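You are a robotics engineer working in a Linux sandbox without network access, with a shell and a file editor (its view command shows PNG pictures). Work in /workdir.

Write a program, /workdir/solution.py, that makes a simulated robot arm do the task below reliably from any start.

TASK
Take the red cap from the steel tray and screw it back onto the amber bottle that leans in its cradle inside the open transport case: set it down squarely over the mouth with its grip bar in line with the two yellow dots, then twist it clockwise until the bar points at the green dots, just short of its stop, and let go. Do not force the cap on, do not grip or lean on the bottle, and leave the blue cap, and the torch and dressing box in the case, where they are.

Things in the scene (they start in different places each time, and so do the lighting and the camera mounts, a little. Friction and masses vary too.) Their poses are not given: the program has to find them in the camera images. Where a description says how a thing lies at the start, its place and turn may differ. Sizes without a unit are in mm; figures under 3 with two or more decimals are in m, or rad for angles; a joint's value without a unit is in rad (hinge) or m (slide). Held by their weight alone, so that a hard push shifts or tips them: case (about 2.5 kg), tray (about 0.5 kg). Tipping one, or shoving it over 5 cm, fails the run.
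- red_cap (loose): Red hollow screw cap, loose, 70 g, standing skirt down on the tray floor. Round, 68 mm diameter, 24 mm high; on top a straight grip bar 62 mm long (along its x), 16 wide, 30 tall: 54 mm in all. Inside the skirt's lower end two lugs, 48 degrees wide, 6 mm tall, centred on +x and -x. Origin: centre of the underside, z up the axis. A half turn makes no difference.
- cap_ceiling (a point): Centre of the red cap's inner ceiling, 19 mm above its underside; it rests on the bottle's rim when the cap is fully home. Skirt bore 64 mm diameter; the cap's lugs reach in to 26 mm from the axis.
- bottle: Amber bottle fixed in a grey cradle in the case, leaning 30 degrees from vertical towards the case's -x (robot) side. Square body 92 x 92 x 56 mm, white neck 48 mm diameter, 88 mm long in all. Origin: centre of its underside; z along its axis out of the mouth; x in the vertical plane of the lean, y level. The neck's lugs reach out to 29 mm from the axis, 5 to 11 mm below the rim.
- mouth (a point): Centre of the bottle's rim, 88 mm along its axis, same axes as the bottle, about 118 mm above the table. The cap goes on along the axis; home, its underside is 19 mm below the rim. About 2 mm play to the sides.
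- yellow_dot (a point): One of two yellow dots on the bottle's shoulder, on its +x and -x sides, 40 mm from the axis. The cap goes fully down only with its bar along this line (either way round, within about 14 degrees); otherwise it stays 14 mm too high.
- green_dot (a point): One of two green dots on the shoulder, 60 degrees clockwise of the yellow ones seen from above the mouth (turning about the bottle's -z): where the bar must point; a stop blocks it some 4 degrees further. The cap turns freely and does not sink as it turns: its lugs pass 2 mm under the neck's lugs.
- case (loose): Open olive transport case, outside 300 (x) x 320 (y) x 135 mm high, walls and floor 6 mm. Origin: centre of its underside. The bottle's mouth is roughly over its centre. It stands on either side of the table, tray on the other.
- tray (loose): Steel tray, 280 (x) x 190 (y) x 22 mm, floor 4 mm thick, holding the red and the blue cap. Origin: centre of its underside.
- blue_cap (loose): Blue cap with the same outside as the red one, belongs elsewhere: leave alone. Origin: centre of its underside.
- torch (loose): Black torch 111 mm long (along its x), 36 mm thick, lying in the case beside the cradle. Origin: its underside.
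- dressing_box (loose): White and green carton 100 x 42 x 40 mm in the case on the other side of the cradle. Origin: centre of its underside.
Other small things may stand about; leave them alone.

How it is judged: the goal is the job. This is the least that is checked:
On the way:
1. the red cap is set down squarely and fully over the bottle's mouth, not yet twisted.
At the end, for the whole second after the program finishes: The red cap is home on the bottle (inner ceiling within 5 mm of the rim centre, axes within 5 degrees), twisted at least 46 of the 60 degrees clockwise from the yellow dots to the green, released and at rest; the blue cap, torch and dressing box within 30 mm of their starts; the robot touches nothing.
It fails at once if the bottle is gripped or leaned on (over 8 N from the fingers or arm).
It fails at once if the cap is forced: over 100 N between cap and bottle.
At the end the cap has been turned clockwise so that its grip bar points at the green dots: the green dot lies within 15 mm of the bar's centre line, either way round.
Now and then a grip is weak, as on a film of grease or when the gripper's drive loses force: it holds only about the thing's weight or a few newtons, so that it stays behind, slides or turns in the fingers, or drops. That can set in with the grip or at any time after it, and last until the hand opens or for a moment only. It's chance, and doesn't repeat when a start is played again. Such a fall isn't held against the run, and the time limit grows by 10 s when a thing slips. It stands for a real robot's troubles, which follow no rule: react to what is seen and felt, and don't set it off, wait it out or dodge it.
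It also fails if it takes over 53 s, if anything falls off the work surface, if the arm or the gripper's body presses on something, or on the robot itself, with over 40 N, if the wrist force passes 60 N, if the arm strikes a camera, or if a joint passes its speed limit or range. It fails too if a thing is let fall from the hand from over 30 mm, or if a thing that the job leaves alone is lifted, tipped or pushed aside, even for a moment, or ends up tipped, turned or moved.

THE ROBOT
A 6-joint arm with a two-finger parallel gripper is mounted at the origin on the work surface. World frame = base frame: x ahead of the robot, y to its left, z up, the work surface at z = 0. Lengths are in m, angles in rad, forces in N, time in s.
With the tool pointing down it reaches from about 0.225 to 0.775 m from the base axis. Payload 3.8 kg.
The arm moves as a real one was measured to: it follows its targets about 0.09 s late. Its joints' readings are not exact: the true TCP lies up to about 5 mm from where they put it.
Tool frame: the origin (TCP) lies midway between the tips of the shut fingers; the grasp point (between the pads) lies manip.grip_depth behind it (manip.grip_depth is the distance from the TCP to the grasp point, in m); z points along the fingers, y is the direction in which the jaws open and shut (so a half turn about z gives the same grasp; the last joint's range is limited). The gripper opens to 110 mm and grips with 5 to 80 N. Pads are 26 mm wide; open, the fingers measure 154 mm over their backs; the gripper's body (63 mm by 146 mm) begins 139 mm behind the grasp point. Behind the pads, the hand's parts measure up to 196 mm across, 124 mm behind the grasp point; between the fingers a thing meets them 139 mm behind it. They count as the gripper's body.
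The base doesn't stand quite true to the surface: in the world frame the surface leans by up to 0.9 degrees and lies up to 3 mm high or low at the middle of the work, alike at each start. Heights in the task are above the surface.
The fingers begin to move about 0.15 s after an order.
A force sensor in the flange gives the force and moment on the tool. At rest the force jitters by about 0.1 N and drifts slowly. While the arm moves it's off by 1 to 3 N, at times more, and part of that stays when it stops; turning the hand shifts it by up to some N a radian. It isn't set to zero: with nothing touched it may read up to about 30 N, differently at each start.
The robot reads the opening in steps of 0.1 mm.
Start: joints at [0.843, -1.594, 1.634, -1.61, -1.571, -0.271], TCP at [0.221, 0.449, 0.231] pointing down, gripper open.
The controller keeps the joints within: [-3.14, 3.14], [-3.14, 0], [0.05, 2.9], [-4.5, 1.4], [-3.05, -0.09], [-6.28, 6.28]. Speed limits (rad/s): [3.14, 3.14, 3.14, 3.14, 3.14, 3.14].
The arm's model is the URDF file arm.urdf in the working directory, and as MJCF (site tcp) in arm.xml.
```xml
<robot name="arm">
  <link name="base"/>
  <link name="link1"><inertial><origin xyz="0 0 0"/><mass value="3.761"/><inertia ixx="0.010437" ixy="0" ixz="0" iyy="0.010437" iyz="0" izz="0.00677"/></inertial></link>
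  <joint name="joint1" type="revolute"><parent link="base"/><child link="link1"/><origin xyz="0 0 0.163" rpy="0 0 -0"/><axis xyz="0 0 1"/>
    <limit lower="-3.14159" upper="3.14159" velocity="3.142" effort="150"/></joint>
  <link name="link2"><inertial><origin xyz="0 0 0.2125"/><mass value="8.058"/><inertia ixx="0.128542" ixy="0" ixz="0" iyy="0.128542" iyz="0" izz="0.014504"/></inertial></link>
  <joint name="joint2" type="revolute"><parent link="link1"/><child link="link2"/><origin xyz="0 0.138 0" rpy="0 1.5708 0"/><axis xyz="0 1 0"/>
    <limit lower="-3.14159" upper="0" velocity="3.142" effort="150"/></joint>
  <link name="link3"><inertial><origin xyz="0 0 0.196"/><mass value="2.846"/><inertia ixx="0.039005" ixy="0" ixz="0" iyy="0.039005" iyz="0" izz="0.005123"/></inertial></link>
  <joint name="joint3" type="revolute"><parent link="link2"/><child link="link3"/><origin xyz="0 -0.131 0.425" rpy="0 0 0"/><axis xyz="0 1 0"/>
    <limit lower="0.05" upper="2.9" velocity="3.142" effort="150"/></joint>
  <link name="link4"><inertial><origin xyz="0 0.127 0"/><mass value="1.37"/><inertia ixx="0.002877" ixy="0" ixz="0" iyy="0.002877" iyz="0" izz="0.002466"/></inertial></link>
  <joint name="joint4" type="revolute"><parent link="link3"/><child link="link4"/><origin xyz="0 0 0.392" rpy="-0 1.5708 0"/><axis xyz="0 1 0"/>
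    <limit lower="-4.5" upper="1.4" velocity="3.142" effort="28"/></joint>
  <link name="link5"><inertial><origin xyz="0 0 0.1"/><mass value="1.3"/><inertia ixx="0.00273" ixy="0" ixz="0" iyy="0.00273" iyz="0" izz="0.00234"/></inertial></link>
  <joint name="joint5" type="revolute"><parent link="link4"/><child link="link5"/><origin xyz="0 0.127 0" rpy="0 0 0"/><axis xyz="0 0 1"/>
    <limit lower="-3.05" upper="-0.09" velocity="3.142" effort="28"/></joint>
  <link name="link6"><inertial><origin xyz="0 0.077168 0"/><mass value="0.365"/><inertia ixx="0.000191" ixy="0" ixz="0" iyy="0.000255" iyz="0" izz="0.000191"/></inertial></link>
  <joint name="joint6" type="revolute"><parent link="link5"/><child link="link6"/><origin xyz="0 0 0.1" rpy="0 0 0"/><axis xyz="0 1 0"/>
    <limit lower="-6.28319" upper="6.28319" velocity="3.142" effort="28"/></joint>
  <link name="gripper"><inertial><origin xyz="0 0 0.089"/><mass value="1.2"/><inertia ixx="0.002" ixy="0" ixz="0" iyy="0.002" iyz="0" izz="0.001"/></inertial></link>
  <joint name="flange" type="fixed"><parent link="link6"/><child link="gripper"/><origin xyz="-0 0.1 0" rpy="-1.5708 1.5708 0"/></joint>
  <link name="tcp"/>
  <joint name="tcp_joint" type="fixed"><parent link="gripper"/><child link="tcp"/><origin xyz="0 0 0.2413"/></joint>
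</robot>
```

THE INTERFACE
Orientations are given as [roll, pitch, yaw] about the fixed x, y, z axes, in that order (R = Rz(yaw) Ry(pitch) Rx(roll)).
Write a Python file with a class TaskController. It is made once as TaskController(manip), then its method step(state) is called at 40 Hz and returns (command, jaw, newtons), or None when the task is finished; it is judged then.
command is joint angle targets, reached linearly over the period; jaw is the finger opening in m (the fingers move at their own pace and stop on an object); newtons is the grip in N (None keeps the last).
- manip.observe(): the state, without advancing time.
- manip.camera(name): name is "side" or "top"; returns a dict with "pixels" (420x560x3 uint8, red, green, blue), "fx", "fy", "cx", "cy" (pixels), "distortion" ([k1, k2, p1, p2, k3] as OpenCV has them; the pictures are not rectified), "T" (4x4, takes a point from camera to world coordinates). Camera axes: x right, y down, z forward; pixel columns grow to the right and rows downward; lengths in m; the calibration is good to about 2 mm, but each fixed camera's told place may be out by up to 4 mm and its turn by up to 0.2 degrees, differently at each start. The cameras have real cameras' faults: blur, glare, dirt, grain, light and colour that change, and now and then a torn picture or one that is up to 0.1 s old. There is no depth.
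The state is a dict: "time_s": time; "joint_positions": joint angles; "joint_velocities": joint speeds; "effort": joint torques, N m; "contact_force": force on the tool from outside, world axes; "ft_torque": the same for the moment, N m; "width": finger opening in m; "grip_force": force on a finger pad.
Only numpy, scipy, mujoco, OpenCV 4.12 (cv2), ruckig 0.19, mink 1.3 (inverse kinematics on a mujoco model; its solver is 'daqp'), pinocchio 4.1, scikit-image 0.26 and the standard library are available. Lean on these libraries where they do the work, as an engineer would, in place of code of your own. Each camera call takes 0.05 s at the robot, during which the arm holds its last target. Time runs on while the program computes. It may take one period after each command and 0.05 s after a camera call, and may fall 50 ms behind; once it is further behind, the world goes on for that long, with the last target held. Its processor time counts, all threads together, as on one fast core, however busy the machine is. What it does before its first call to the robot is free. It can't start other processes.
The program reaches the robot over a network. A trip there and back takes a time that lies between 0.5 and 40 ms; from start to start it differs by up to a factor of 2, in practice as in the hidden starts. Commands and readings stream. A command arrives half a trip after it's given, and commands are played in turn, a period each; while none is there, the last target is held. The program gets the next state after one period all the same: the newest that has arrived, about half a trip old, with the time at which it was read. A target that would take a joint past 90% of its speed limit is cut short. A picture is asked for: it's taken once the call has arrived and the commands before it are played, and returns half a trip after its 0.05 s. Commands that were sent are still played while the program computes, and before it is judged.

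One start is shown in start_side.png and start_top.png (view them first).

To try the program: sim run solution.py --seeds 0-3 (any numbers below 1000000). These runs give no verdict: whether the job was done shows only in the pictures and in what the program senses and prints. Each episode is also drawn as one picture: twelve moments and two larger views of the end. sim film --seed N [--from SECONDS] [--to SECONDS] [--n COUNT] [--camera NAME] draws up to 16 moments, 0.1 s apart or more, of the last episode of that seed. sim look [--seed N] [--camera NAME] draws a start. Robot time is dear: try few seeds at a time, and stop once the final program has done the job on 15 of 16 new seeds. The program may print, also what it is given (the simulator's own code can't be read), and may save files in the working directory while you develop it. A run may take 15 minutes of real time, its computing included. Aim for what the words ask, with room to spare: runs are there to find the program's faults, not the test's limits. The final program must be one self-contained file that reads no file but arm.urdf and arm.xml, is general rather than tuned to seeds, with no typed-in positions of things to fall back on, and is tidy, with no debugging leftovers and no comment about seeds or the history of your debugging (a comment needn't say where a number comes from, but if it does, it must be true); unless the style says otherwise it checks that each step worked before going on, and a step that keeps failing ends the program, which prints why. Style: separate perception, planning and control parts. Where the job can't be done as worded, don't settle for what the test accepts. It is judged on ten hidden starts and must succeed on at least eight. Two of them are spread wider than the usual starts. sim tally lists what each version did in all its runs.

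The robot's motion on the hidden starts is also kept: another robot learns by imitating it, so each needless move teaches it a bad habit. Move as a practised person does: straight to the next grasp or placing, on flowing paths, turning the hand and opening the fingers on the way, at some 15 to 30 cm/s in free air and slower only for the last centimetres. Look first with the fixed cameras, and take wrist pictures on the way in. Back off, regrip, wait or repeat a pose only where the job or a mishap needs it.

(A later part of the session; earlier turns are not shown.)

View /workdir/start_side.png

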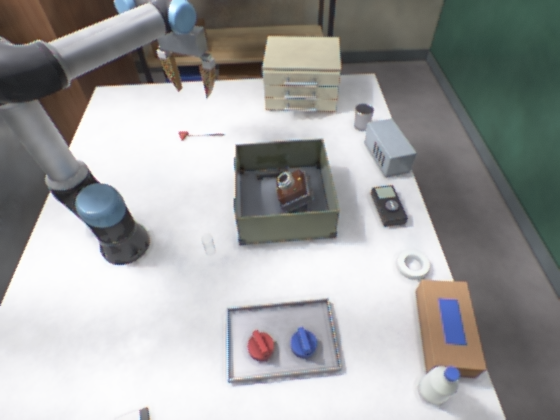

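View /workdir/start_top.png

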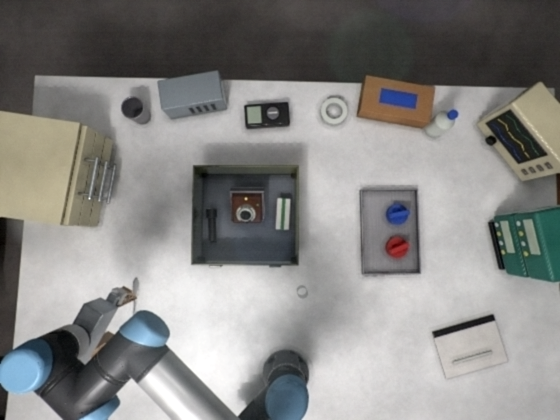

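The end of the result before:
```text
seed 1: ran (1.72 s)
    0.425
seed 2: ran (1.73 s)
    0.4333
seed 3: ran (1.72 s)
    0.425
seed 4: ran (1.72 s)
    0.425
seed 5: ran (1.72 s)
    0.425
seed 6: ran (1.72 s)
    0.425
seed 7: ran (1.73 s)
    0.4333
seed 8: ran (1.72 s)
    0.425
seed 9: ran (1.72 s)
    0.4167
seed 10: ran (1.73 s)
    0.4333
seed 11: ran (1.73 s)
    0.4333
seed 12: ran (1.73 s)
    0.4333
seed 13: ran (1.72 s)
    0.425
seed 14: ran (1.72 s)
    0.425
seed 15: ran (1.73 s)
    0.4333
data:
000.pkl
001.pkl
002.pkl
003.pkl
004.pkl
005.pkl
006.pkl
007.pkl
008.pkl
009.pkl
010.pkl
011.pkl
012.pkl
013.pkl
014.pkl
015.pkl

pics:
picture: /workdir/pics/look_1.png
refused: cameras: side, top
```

```bash
cd /workdir; cat > mont.py <<'E'
import pickle,cv2,numpy as np
D=[pickle.load(open(f'data/{k:03d}.pkl','rb')) for k in range(16)]
for c in ('top','side'):
    ims=[d[c][0]['pixels'][...,::-1] for d in D]
    cv2.imwrite(f'm_{c}.png',np.vstack([np.hstack(ims[i*4:i*4+4]) for i in range(4)]))
    for d in D: print(c,d[c][0]['T'][:3,3].round(3),d[c][0]['T'][:3,2].round(3),d[c][0]['fx'])
E
python mont.py; python -c "
import cv2;print(cv2.imread('pics/look_1.png').shape)"
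```

View /workdir/m_top.png

View /workdir/m_side.png

```text
top [0.463 0.021 1.232] [ 0.056 -0.014 -0.998] 370.37
top [0.471 0.032 1.259] [ 0.032 -0.    -1.   ] 370.37
top [0.449 0.018 1.26 ] [ 0.07   0.004 -0.998] 370.37
top [0.458 0.049 1.258] [ 0.061 -0.036 -0.997] 370.37
top [0.448 0.031 1.255] [ 0.066 -0.012 -0.998] 370.37
top [0.457 0.043 1.246] [ 0.051 -0.03  -0.998] 370.37
top [0.445 0.022 1.239] [ 0.067  0.005 -0.998] 370.37
top [0.485 0.017 1.247] [ 0.039 -0.012 -0.999] 370.37
top [0.479 0.041 1.249] [ 0.039 -0.036 -0.999] 370.37
top [0.484 0.023 1.265] [ 0.017 -0.019 -1.   ] 370.37
top [0.455 0.024 1.265] [ 0.06   0.002 -0.998] 370.37
top [0.456 0.03  1.259] [ 0.065 -0.016 -0.998] 370.37
top [0.467 0.038 1.248] [ 0.051 -0.026 -0.998] 370.37
top [0.481 0.028 1.26 ] [ 0.035 -0.01  -0.999] 370.37
top [0.453 0.036 1.259] [ 0.052 -0.005 -0.999] 370.37
top [0.478 0.029 1.251] [ 0.022 -0.019 -1.   ] 370.37
side [ 0.473 -0.705  0.979] [ 0.05   0.626 -0.779] 381.2375
side [ 0.452 -0.683  0.979] [ 0.057  0.616 -0.786] 381.2375
side [ 0.488 -0.716  1.008] [ 0.012  0.621 -0.783] 381.2375
side [ 0.468 -0.687  1.014] [ 0.062  0.597 -0.8  ] 381.2375
side [ 0.472 -0.69   0.993] [ 0.047  0.618 -0.785] 381.2375
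side [ 0.457 -0.693  0.998] [ 0.056  0.624 -0.779] 381.2375
side [ 0.455 -0.71   0.998] [ 0.045  0.623 -0.781] 381.2375
side [ 0.474 -0.706  0.991] [ 0.036  0.629 -0.777] 381.2375
side [ 0.488 -0.702  1.016] [ 0.034  0.62  -0.784] 381.2375
side [ 0.49  -0.687  1.016] [ 0.036  0.609 -0.792] 381.2375
side [ 0.479 -0.706  1.019] [ 0.02   0.622 -0.783] 381.2375
side [ 0.486 -0.689  1.002] [ 0.042  0.615 -0.787] 381.2375
side [ 0.457 -0.687  1.01 ] [ 0.063  0.618 -0.784] 381.2375
side [ 0.459 -0.698  1.008] [ 0.056  0.624 -0.779] 381.2375
side [ 0.468 -0.694  1.009] [ 0.06   0.62  -0.782] 381.2375
side [ 0.464 -0.708  0.997] [ 0.055  0.623 -0.78 ] 381.2375
(420, 560, 3)
```

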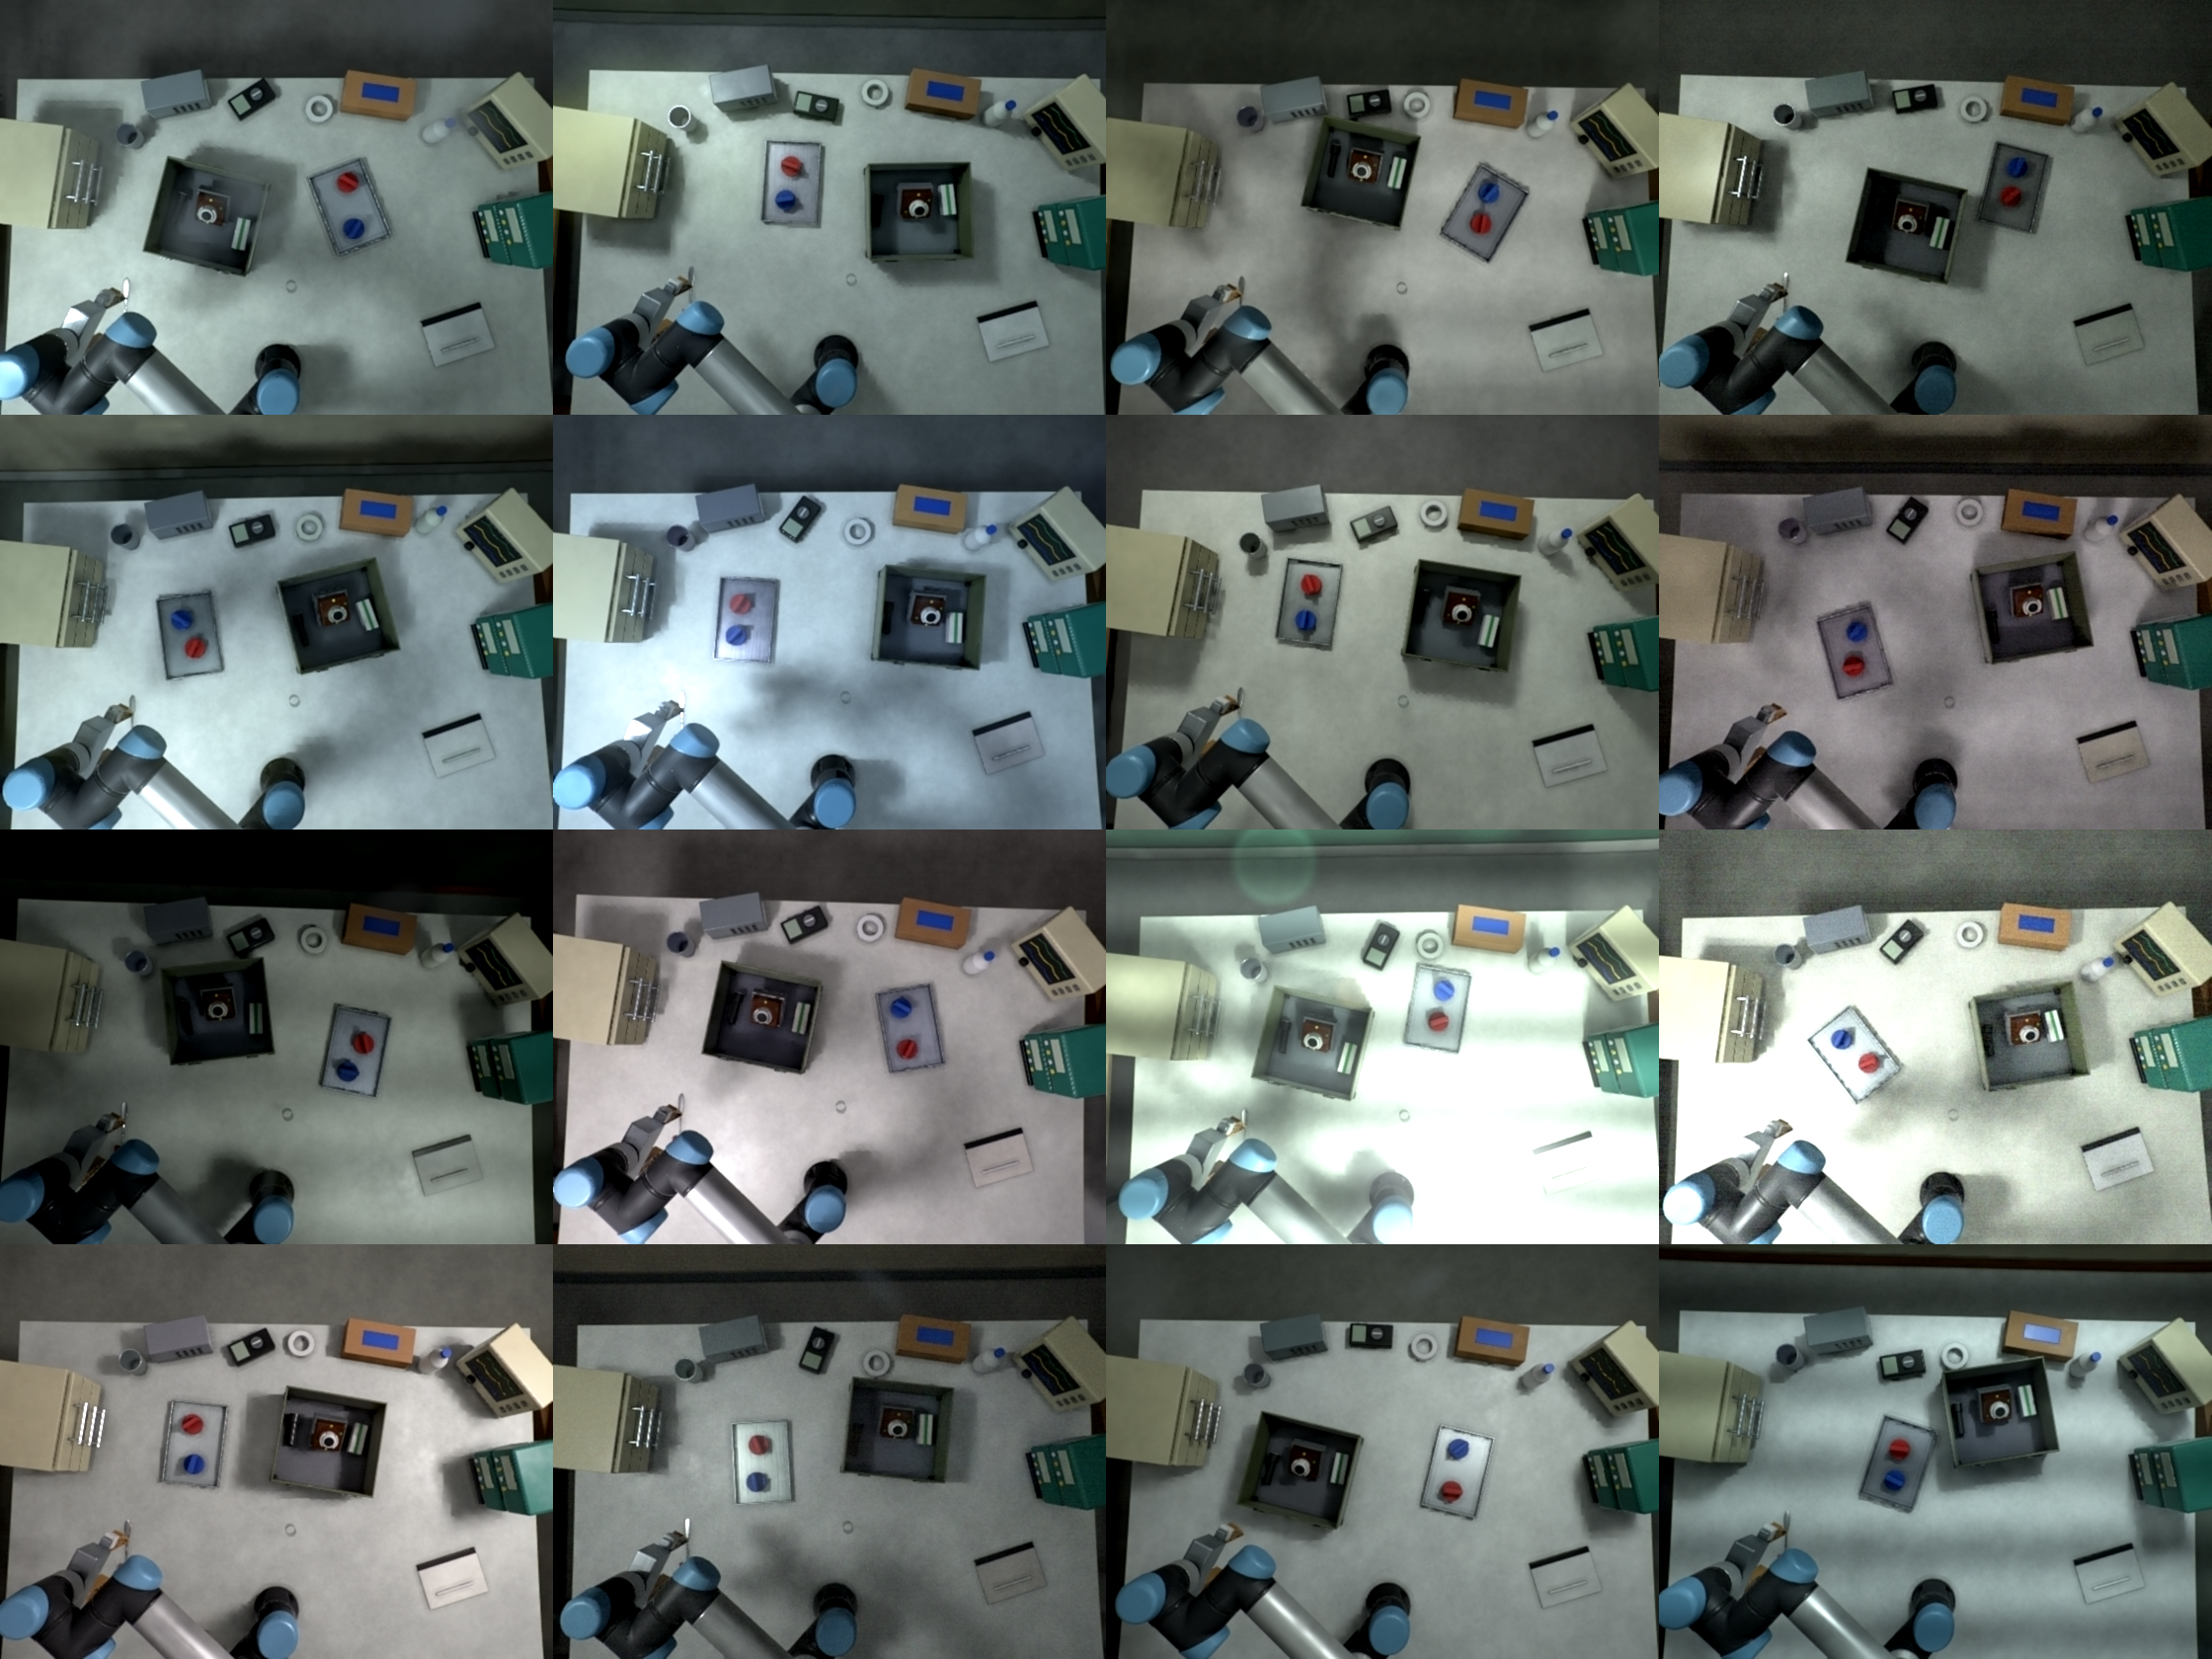

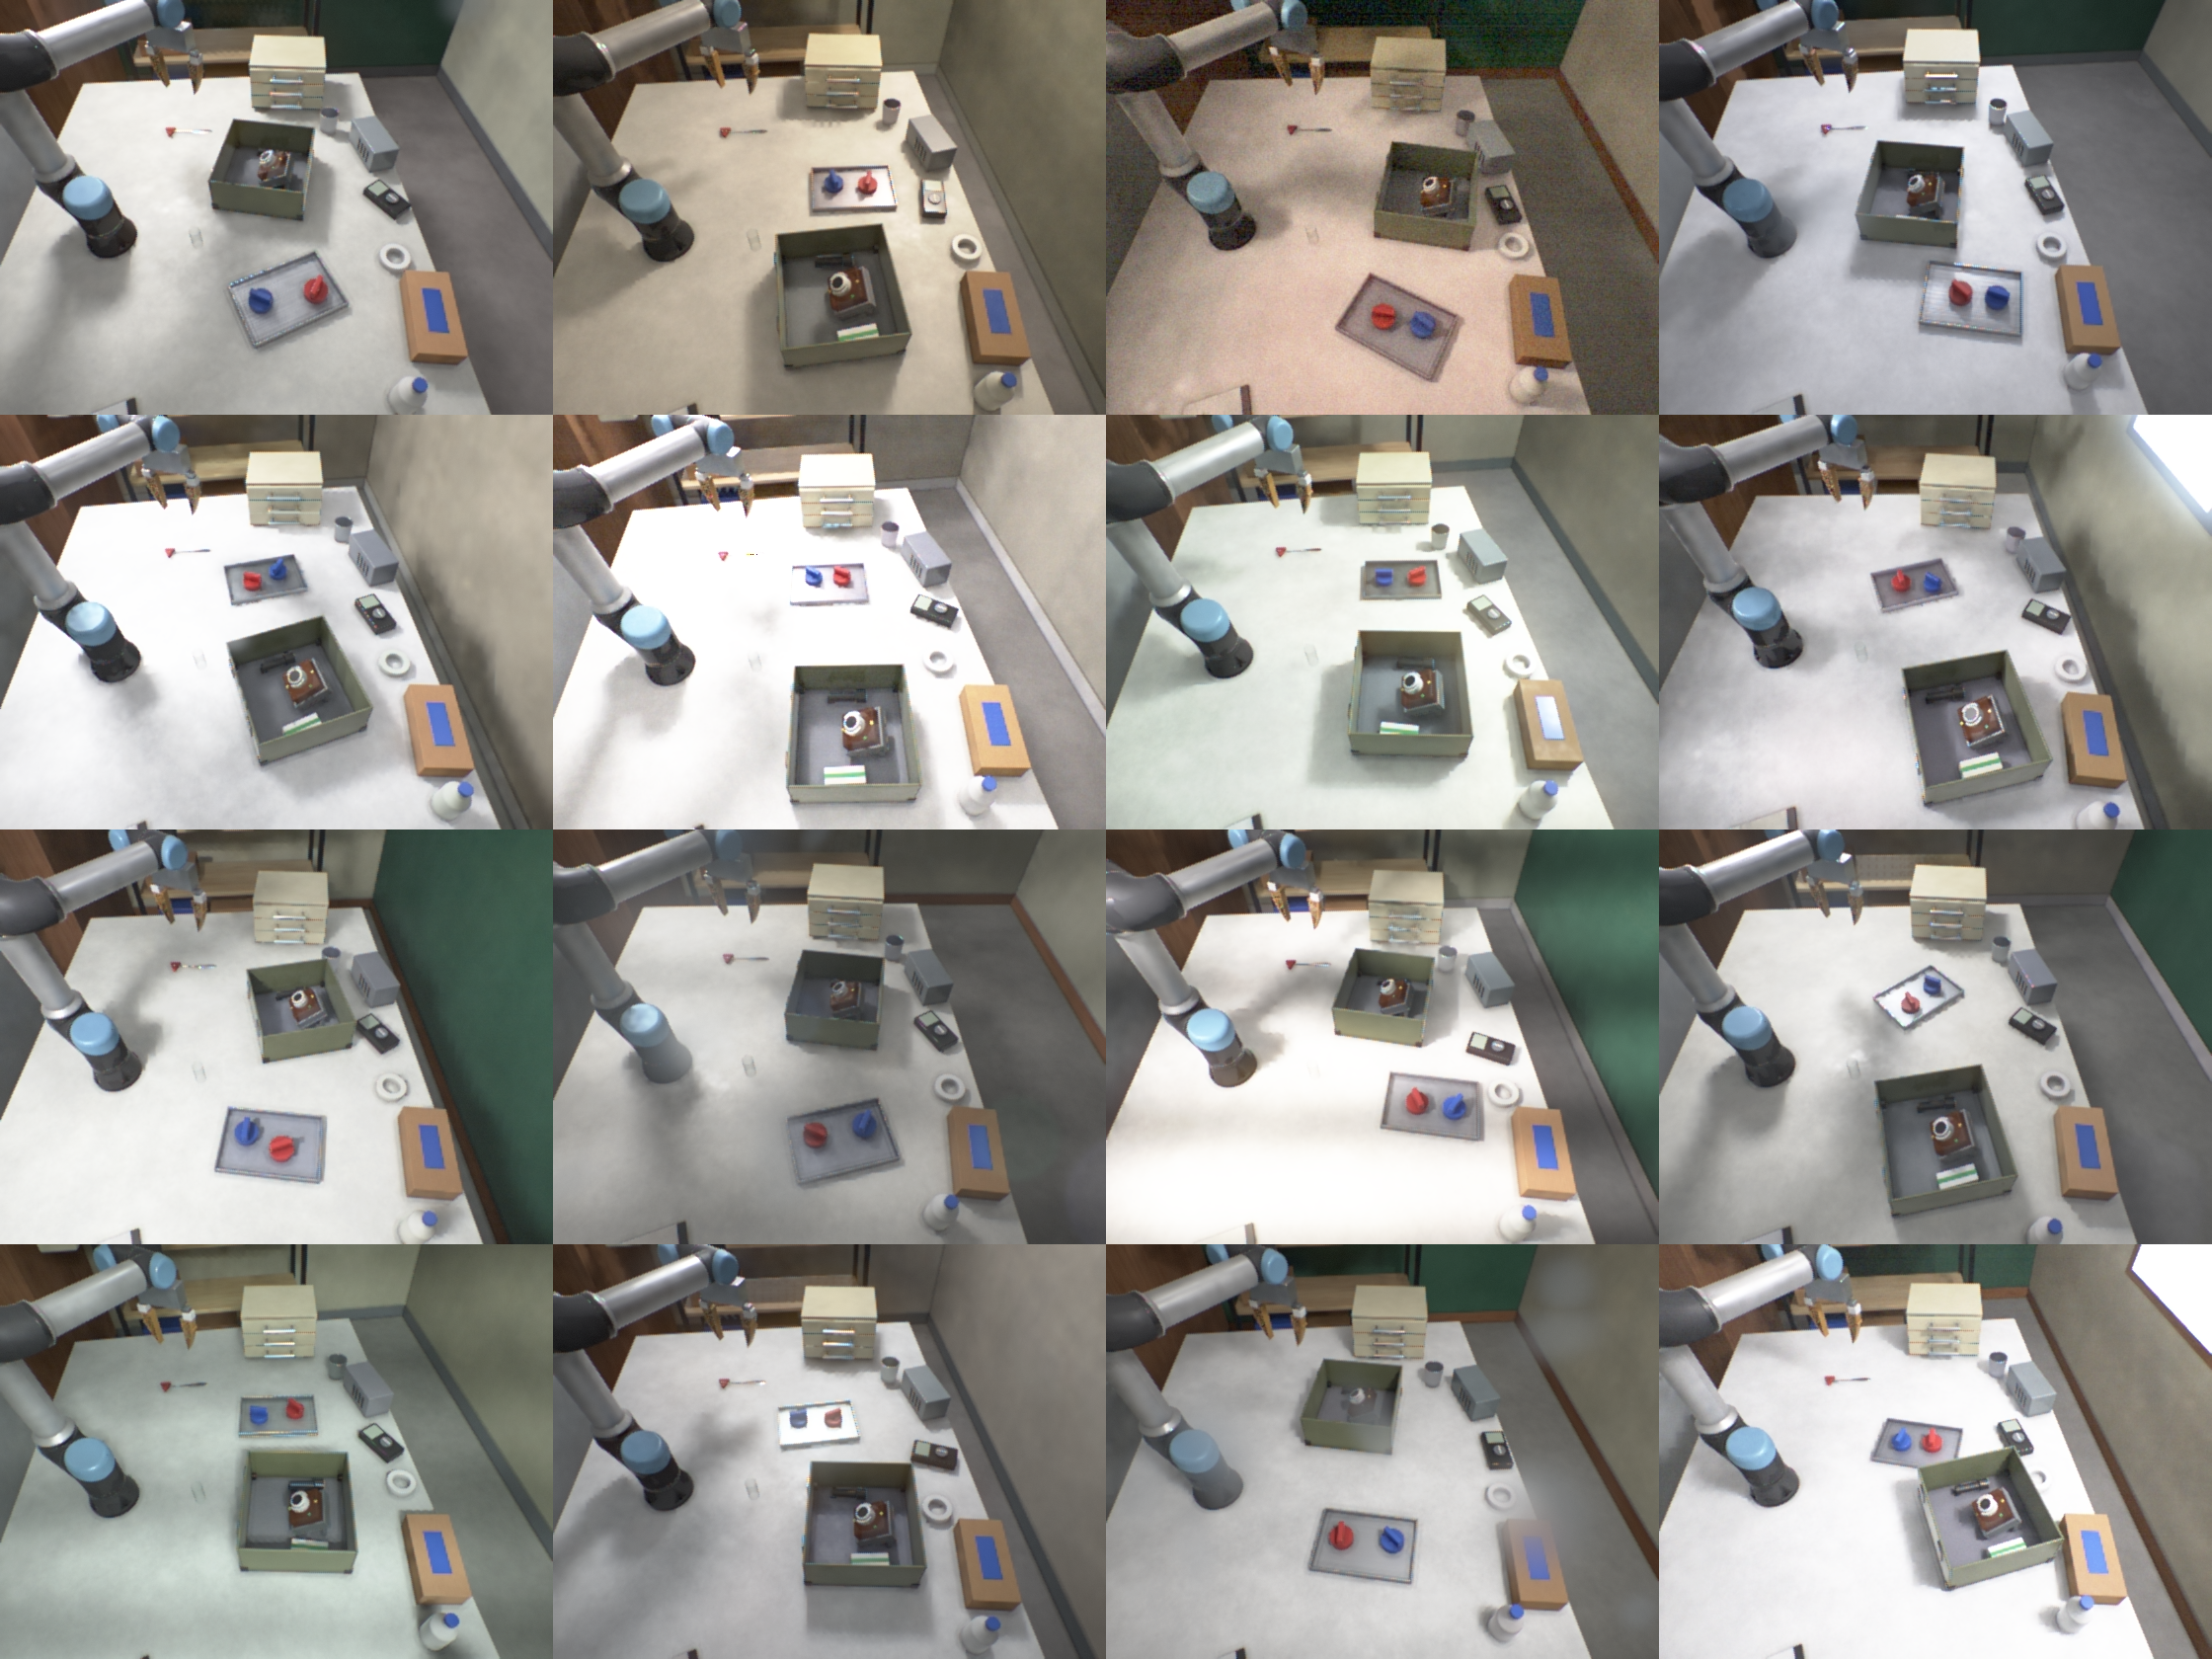

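```bash
cd /workdir; cat > crop.py <<'E'
import pickle,cv2,numpy as np
D=[pickle.load(open(f'data/{k:03d}.pkl','rb')) for k in range(16)]
s=2240/2212
bt=[(210,212),(918,207),(1363,168),(1908,222),(335,612),(930,610),(1460,610),(2029,605),(219,1008),(765,1013),(1316,1038),(2028,1032),(330,1437),(897,1425),(1304,1465),(1997,1408)]
bs=[(270,163),(845,287),(1435,190),(1920,187),(302,680),(860,725),(1418,685),(1975,715),(303,1003),(843,992),(1392,992),(1948,1133),(304,1505),(870,1518),(1358,1398),(1990,1510)]
ct=[(347,181),(792,166),(1480,223),(2011,196),(195,647),(741,603),(1311,584),(1853,665),(363,1043),(907,1048),(1438,1021),(1869,1062),(191,1423),(759,1444),(1451,1491),(1899,1449)]
cs=[(316,290),(868,183),(1384,316),(1960,293),(252,581),(842,576),(1417,576),(1900,580),(281,1148),(816,1135),(1416,1101),(1910,1002),(295,1409),(834,1417),(1341,1535),(1932,1441)]
def go(c,P,r,name,z):
    o=[]
    for k,(d,p) in enumerate(zip(D,P)):
        u=int(p[0]*s)-560*(k%4); v=int(p[1]*s)-420*(k//4)
        im=np.mean([f['pixels'] for f in d[c]],0)[v-r:v+r,u-r:u+r,::-1]
        im=np.clip(im/np.percentile(im,99.5),0,1)**.7*255
        o.append(cv2.resize(im,None,fx=z,fy=z,interpolation=cv2.INTER_CUBIC))
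    cv2.imwrite(name,np.vstack([np.hstack(o[i*4:i*4+4]) for i in range(4)]))
go('top',bt,28,'bt.png',7);go('side',bs,32,'bs.png',6);go('top',ct,18,'ct.png',8);go('side',cs,20,'cs.png',7)
E
python crop.py
```

View /workdir/bt.png

View /workdir/bs.png

View /workdir/ct.png

View /workdir/cs.png

```text
[ WARN:0@1.966] global loadsave.cpp:1063 imwrite_ Unsupported depth image for selected encoder is fallbacked to CV_8U.
```

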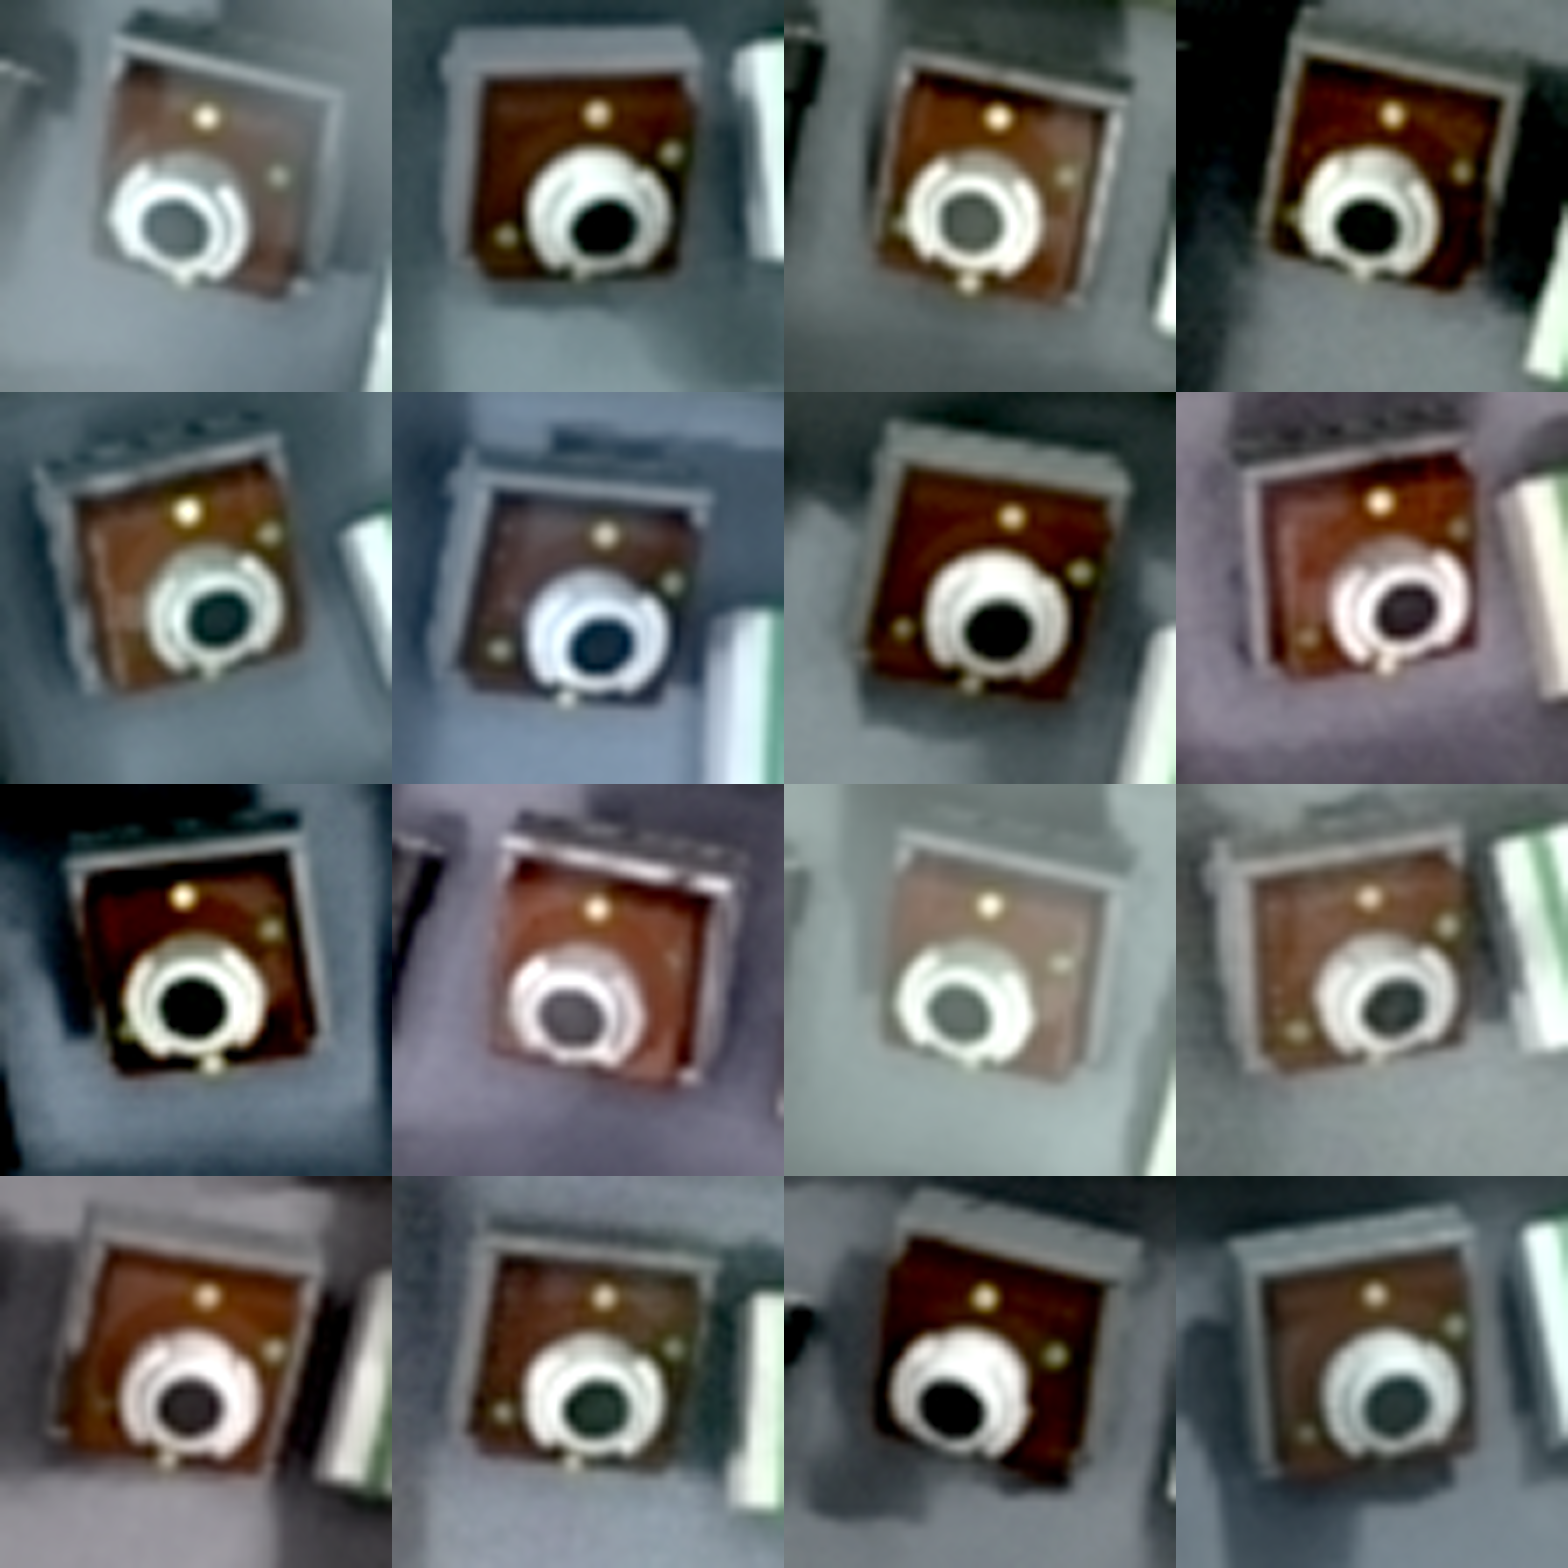

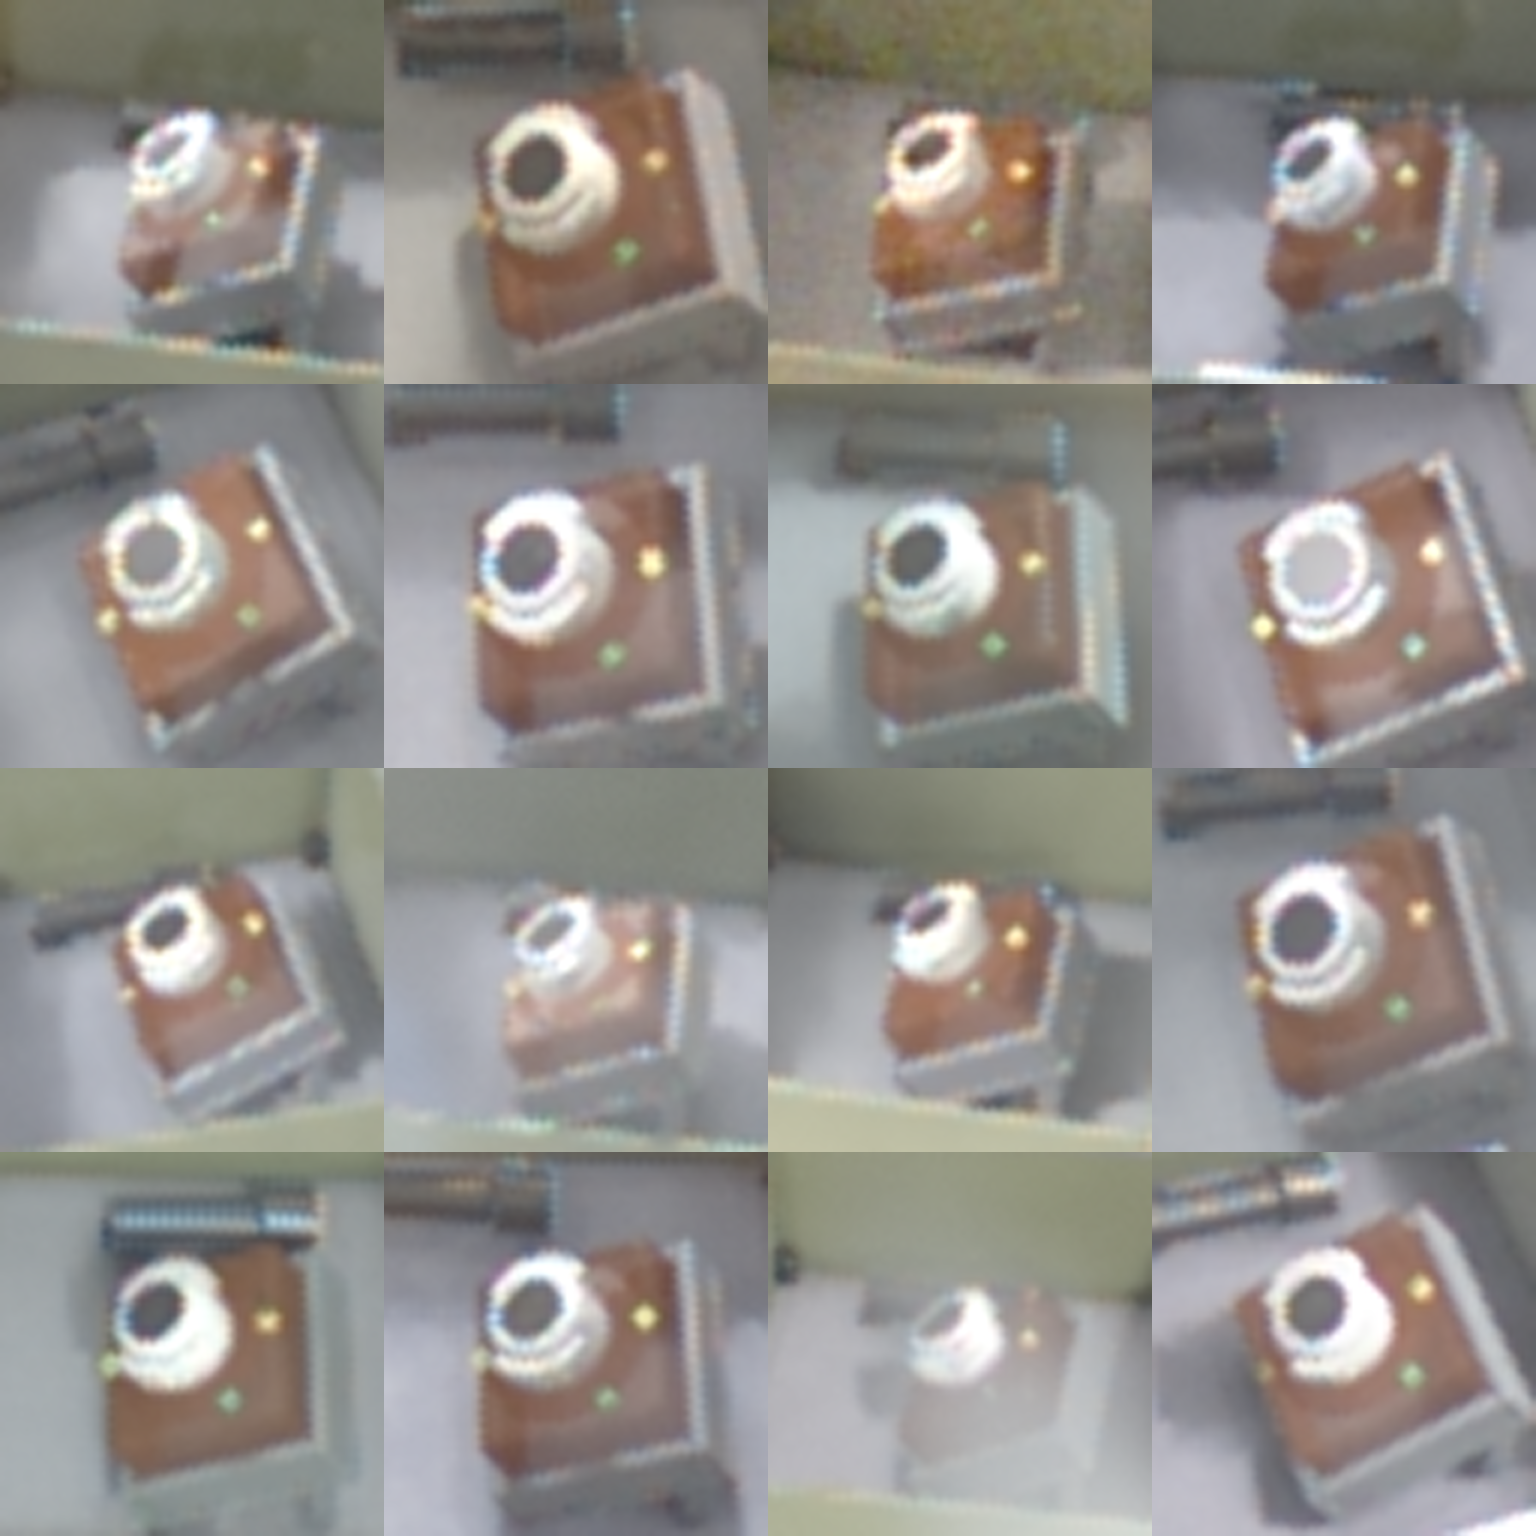

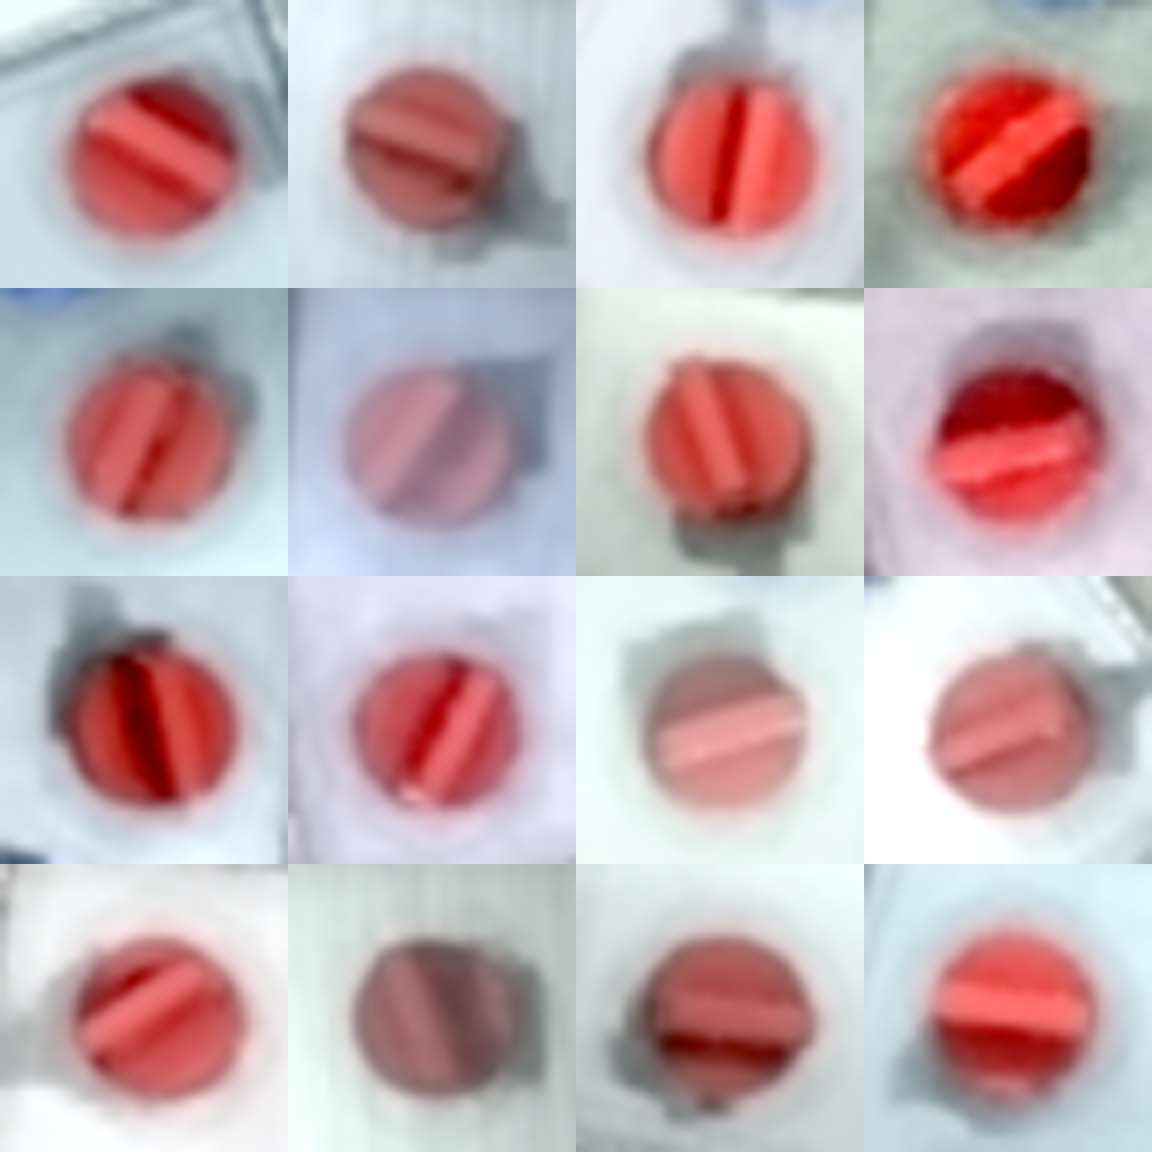

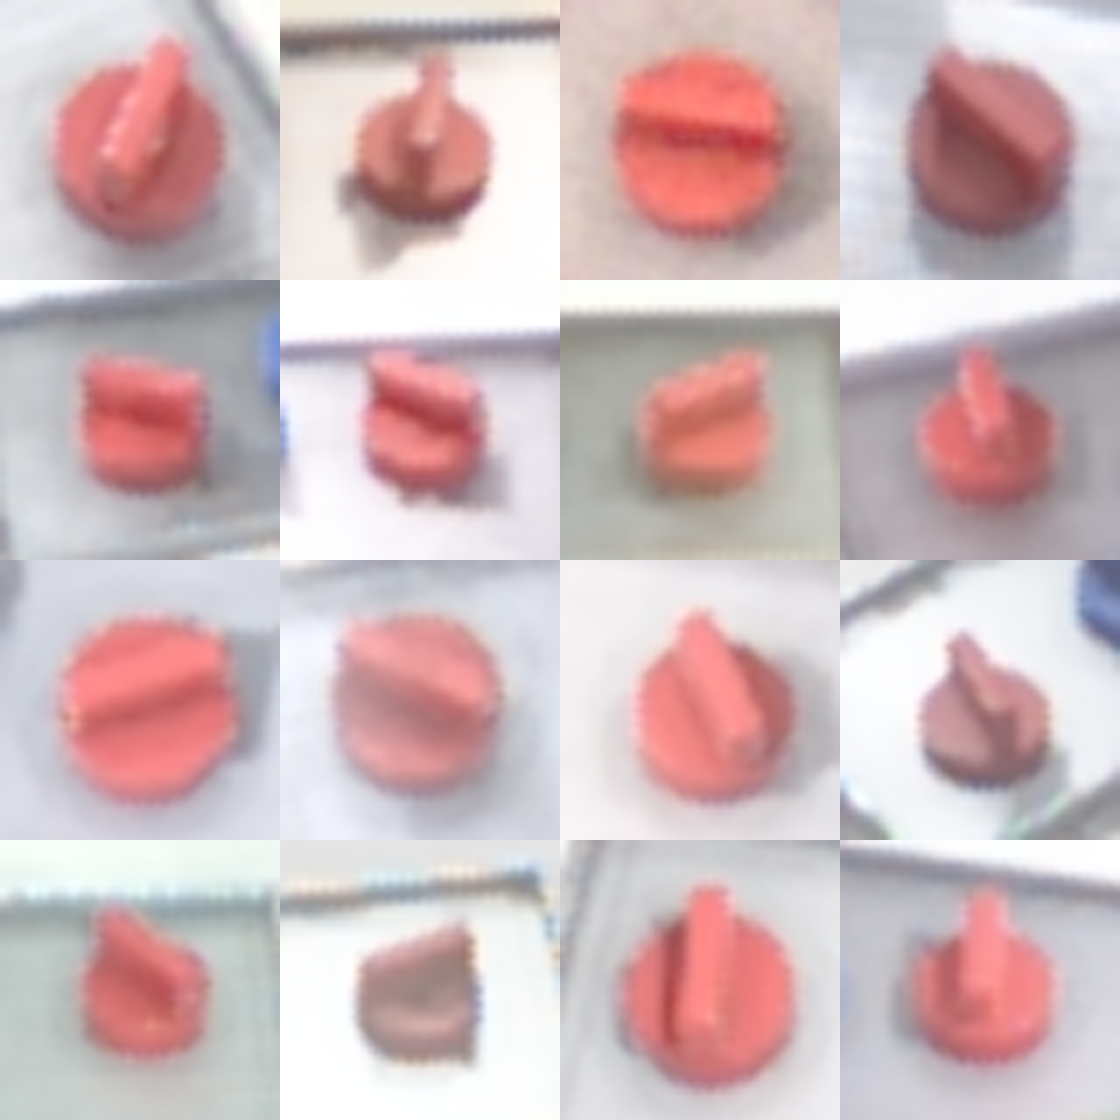

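```bash
cd /workdir; cat > jit.py <<'E'
import pickle,cv2,numpy as np
D=[pickle.load(open(f'data/{k:03d}.pkl','rb')) for k in range(16)]
for k,d in enumerate(D):
  for c in ('top','side'):
    g=[cv2.cvtColor(f['pixels'],cv2.COLOR_RGB2GRAY).astype(np.float32) for f in d[c]]
    w=cv2.createHanningWindow((560,420),cv2.CV_32F)
    print(k,c,[np.round(cv2.phaseCorrelate(g[0].copy(),x.copy(),w)[0],2).tolist() for x in g[1:]],[round(float(x.mean()),1) for x in g],[round(float((x-g[0]).std()),1) for x in g[1:]], np.abs(d[c][0]['T']-d[c][3]['T']).max())
E
python jit.py
```

```text
0 top [[0.0, 0.01], [0.01, 0.0], [-0.0, 0.01]] [107.4, 107.4, 107.4, 107.4] [0.9, 0.9, 0.9] 0.0
0 side [[-0.0, -0.01], [0.01, -0.01], [0.0, -0.0]] [140.4, 138.1, 157.5, 148.0] [1.2, 5.8, 2.8] 0.0
1 top [[0.0, -0.0], [0.0, -0.01], [0.01, -0.0]] [101.7, 101.8, 101.7, 101.8] [1.4, 1.2, 1.3] 0.0
1 side [[0.01, 0.0], [-0.0, 0.0], [0.01, -0.0]] [128.7, 134.8, 128.7, 128.7] [2.5, 1.4, 1.4] 0.0
2 top [[0.0, -0.0], [0.0, 0.0], [0.0, -0.01]] [88.6, 88.6, 89.0, 88.1] [8.8, 5.0, 7.9] 0.0
2 side [[-0.0, 0.01], [0.02, 0.01], [-0.02, -0.01]] [122.3, 121.9, 122.4, 118.5] [6.3, 5.9, 5.7] 0.0
3 top [[-0.0, 0.01], [-0.01, 0.0], [-0.01, -0.01]] [84.4, 84.5, 84.7, 84.3] [5.5, 3.7, 5.1] 0.0
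3 side [[-0.01, 0.0], [-0.0, -0.01], [0.01, 0.0]] [133.8, 133.8, 135.6, 133.6] [1.0, 1.2, 1.1] 0.0
4 top [[-0.0, 0.01], [0.0, -0.01], [-0.01, -0.0]] [116.0, 116.0, 116.0, 116.0] [0.9, 0.9, 0.9] 0.0
4 side [[0.0, 0.0], [-0.0, -0.0], [0.01, 0.0]] [169.4, 169.3, 171.2, 171.8] [3.7, 2.9, 1.8] 0.0
5 top [[0.01, -0.01], [0.0, 0.0], [-0.01, -0.0]] [125.5, 125.5, 125.5, 125.5] [0.9, 0.9, 0.9] 0.0
5 side [[-0.0, 0.01], [-0.03, 0.02], [-0.02, 0.0]] [188.7, 182.6, 169.9, 178.0] [4.0, 9.6, 6.2] 0.0
6 top [[0.01, -0.0], [-0.01, -0.01], [0.0, -0.0]] [100.3, 100.2, 100.3, 100.3] [1.6, 1.2, 1.5] 0.0
6 side [[0.0, 0.0], [0.0, -0.01], [-0.01, 0.0]] [168.8, 167.8, 168.3, 167.9] [3.4, 2.6, 4.0] 0.0
7 top [[0.03, 0.02], [-0.0, 0.02], [0.0, 0.01]] [87.6, 87.6, 87.3, 88.0] [7.4, 4.9, 6.8] 0.0
7 side [[-0.01, -0.0], [-0.01, -0.0], [0.0, -0.0]] [152.1, 143.3, 153.0, 157.5] [10.3, 7.4, 3.8] 0.0
8 top [[0.01, -0.01], [-0.0, -0.01], [0.0, -0.01]] [62.0, 61.3, 61.8, 61.4] [10.7, 6.1, 9.6] 0.0
8 side [[0.0, -0.0], [-0.0, -0.0], [-0.0, -0.0]] [147.5, 152.0, 141.5, 139.5] [1.9, 2.4, 3.1] 0.0
9 top [[0.01, 0.01], [-0.0, 0.02], [-0.0, 0.0]] [117.3, 117.4, 117.4, 117.4] [1.2, 1.2, 1.2] 0.0
9 side [[-0.01, -0.0], [-0.01, 0.01], [-0.0, -0.01]] [124.2, 132.2, 134.2, 134.0] [10.6, 8.7, 12.7] 0.0
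10 top [[0.0, -0.02], [-0.0, -0.01], [0.03, -0.0]] [175.1, 178.7, 175.9, 178.4] [34.7, 20.3, 31.5] 0.0
10 side [[-0.03, 0.02], [0.01, 0.01], [-0.03, 0.04]] [161.7, 161.3, 163.2, 161.9] [23.1, 17.2, 27.1] 0.0
11 top [[-0.01, 0.01], [-0.0, 0.02], [-0.01, 0.01]] [168.3, 168.2, 168.4, 168.1] [4.9, 4.9, 4.9] 0.0
11 side [[0.0, 0.0], [0.01, 0.0], [0.0, -0.01]] [132.8, 132.9, 125.5, 130.0] [1.7, 2.9, 1.5] 0.0
12 top [[-0.01, 0.01], [0.01, -0.0], [0.01, 0.01]] [122.6, 122.6, 122.6, 122.6] [1.2, 1.2, 1.2] 0.0
12 side [[-0.01, 0.01], [-0.01, -0.0], [-0.01, -0.0]] [136.3, 141.5, 132.8, 138.3] [15.2, 10.5, 17.9] 0.0
13 top [[0.01, 0.01], [0.01, -0.0], [-0.0, -0.01]] [82.5, 82.5, 82.5, 82.6] [2.7, 2.6, 2.6] 0.0
13 side [[0.01, 0.01], [-0.0, 0.01], [0.0, 0.03]] [128.6, 124.0, 124.0, 118.7] [2.0, 2.0, 3.7] 0.0
14 top [[-0.01, -0.0], [-0.01, -0.0], [0.01, 0.01]] [99.2, 99.2, 99.2, 99.2] [1.0, 1.0, 1.0] 0.0
14 side [[-0.01, 0.0], [-0.01, -0.01], [0.01, 0.0]] [136.1, 126.1, 130.2, 129.8] [5.2, 3.3, 4.8] 0.0
15 top [[-0.01, 0.02], [-0.0, -0.0], [-0.0, 0.03]] [99.0, 100.7, 100.5, 99.2] [27.2, 15.7, 24.6] 0.0
15 side [[-0.01, 0.0], [-0.0, -0.0], [-0.01, 0.0]] [178.0, 179.8, 179.8, 179.9] [2.3, 2.1, 1.8] 0.0
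```

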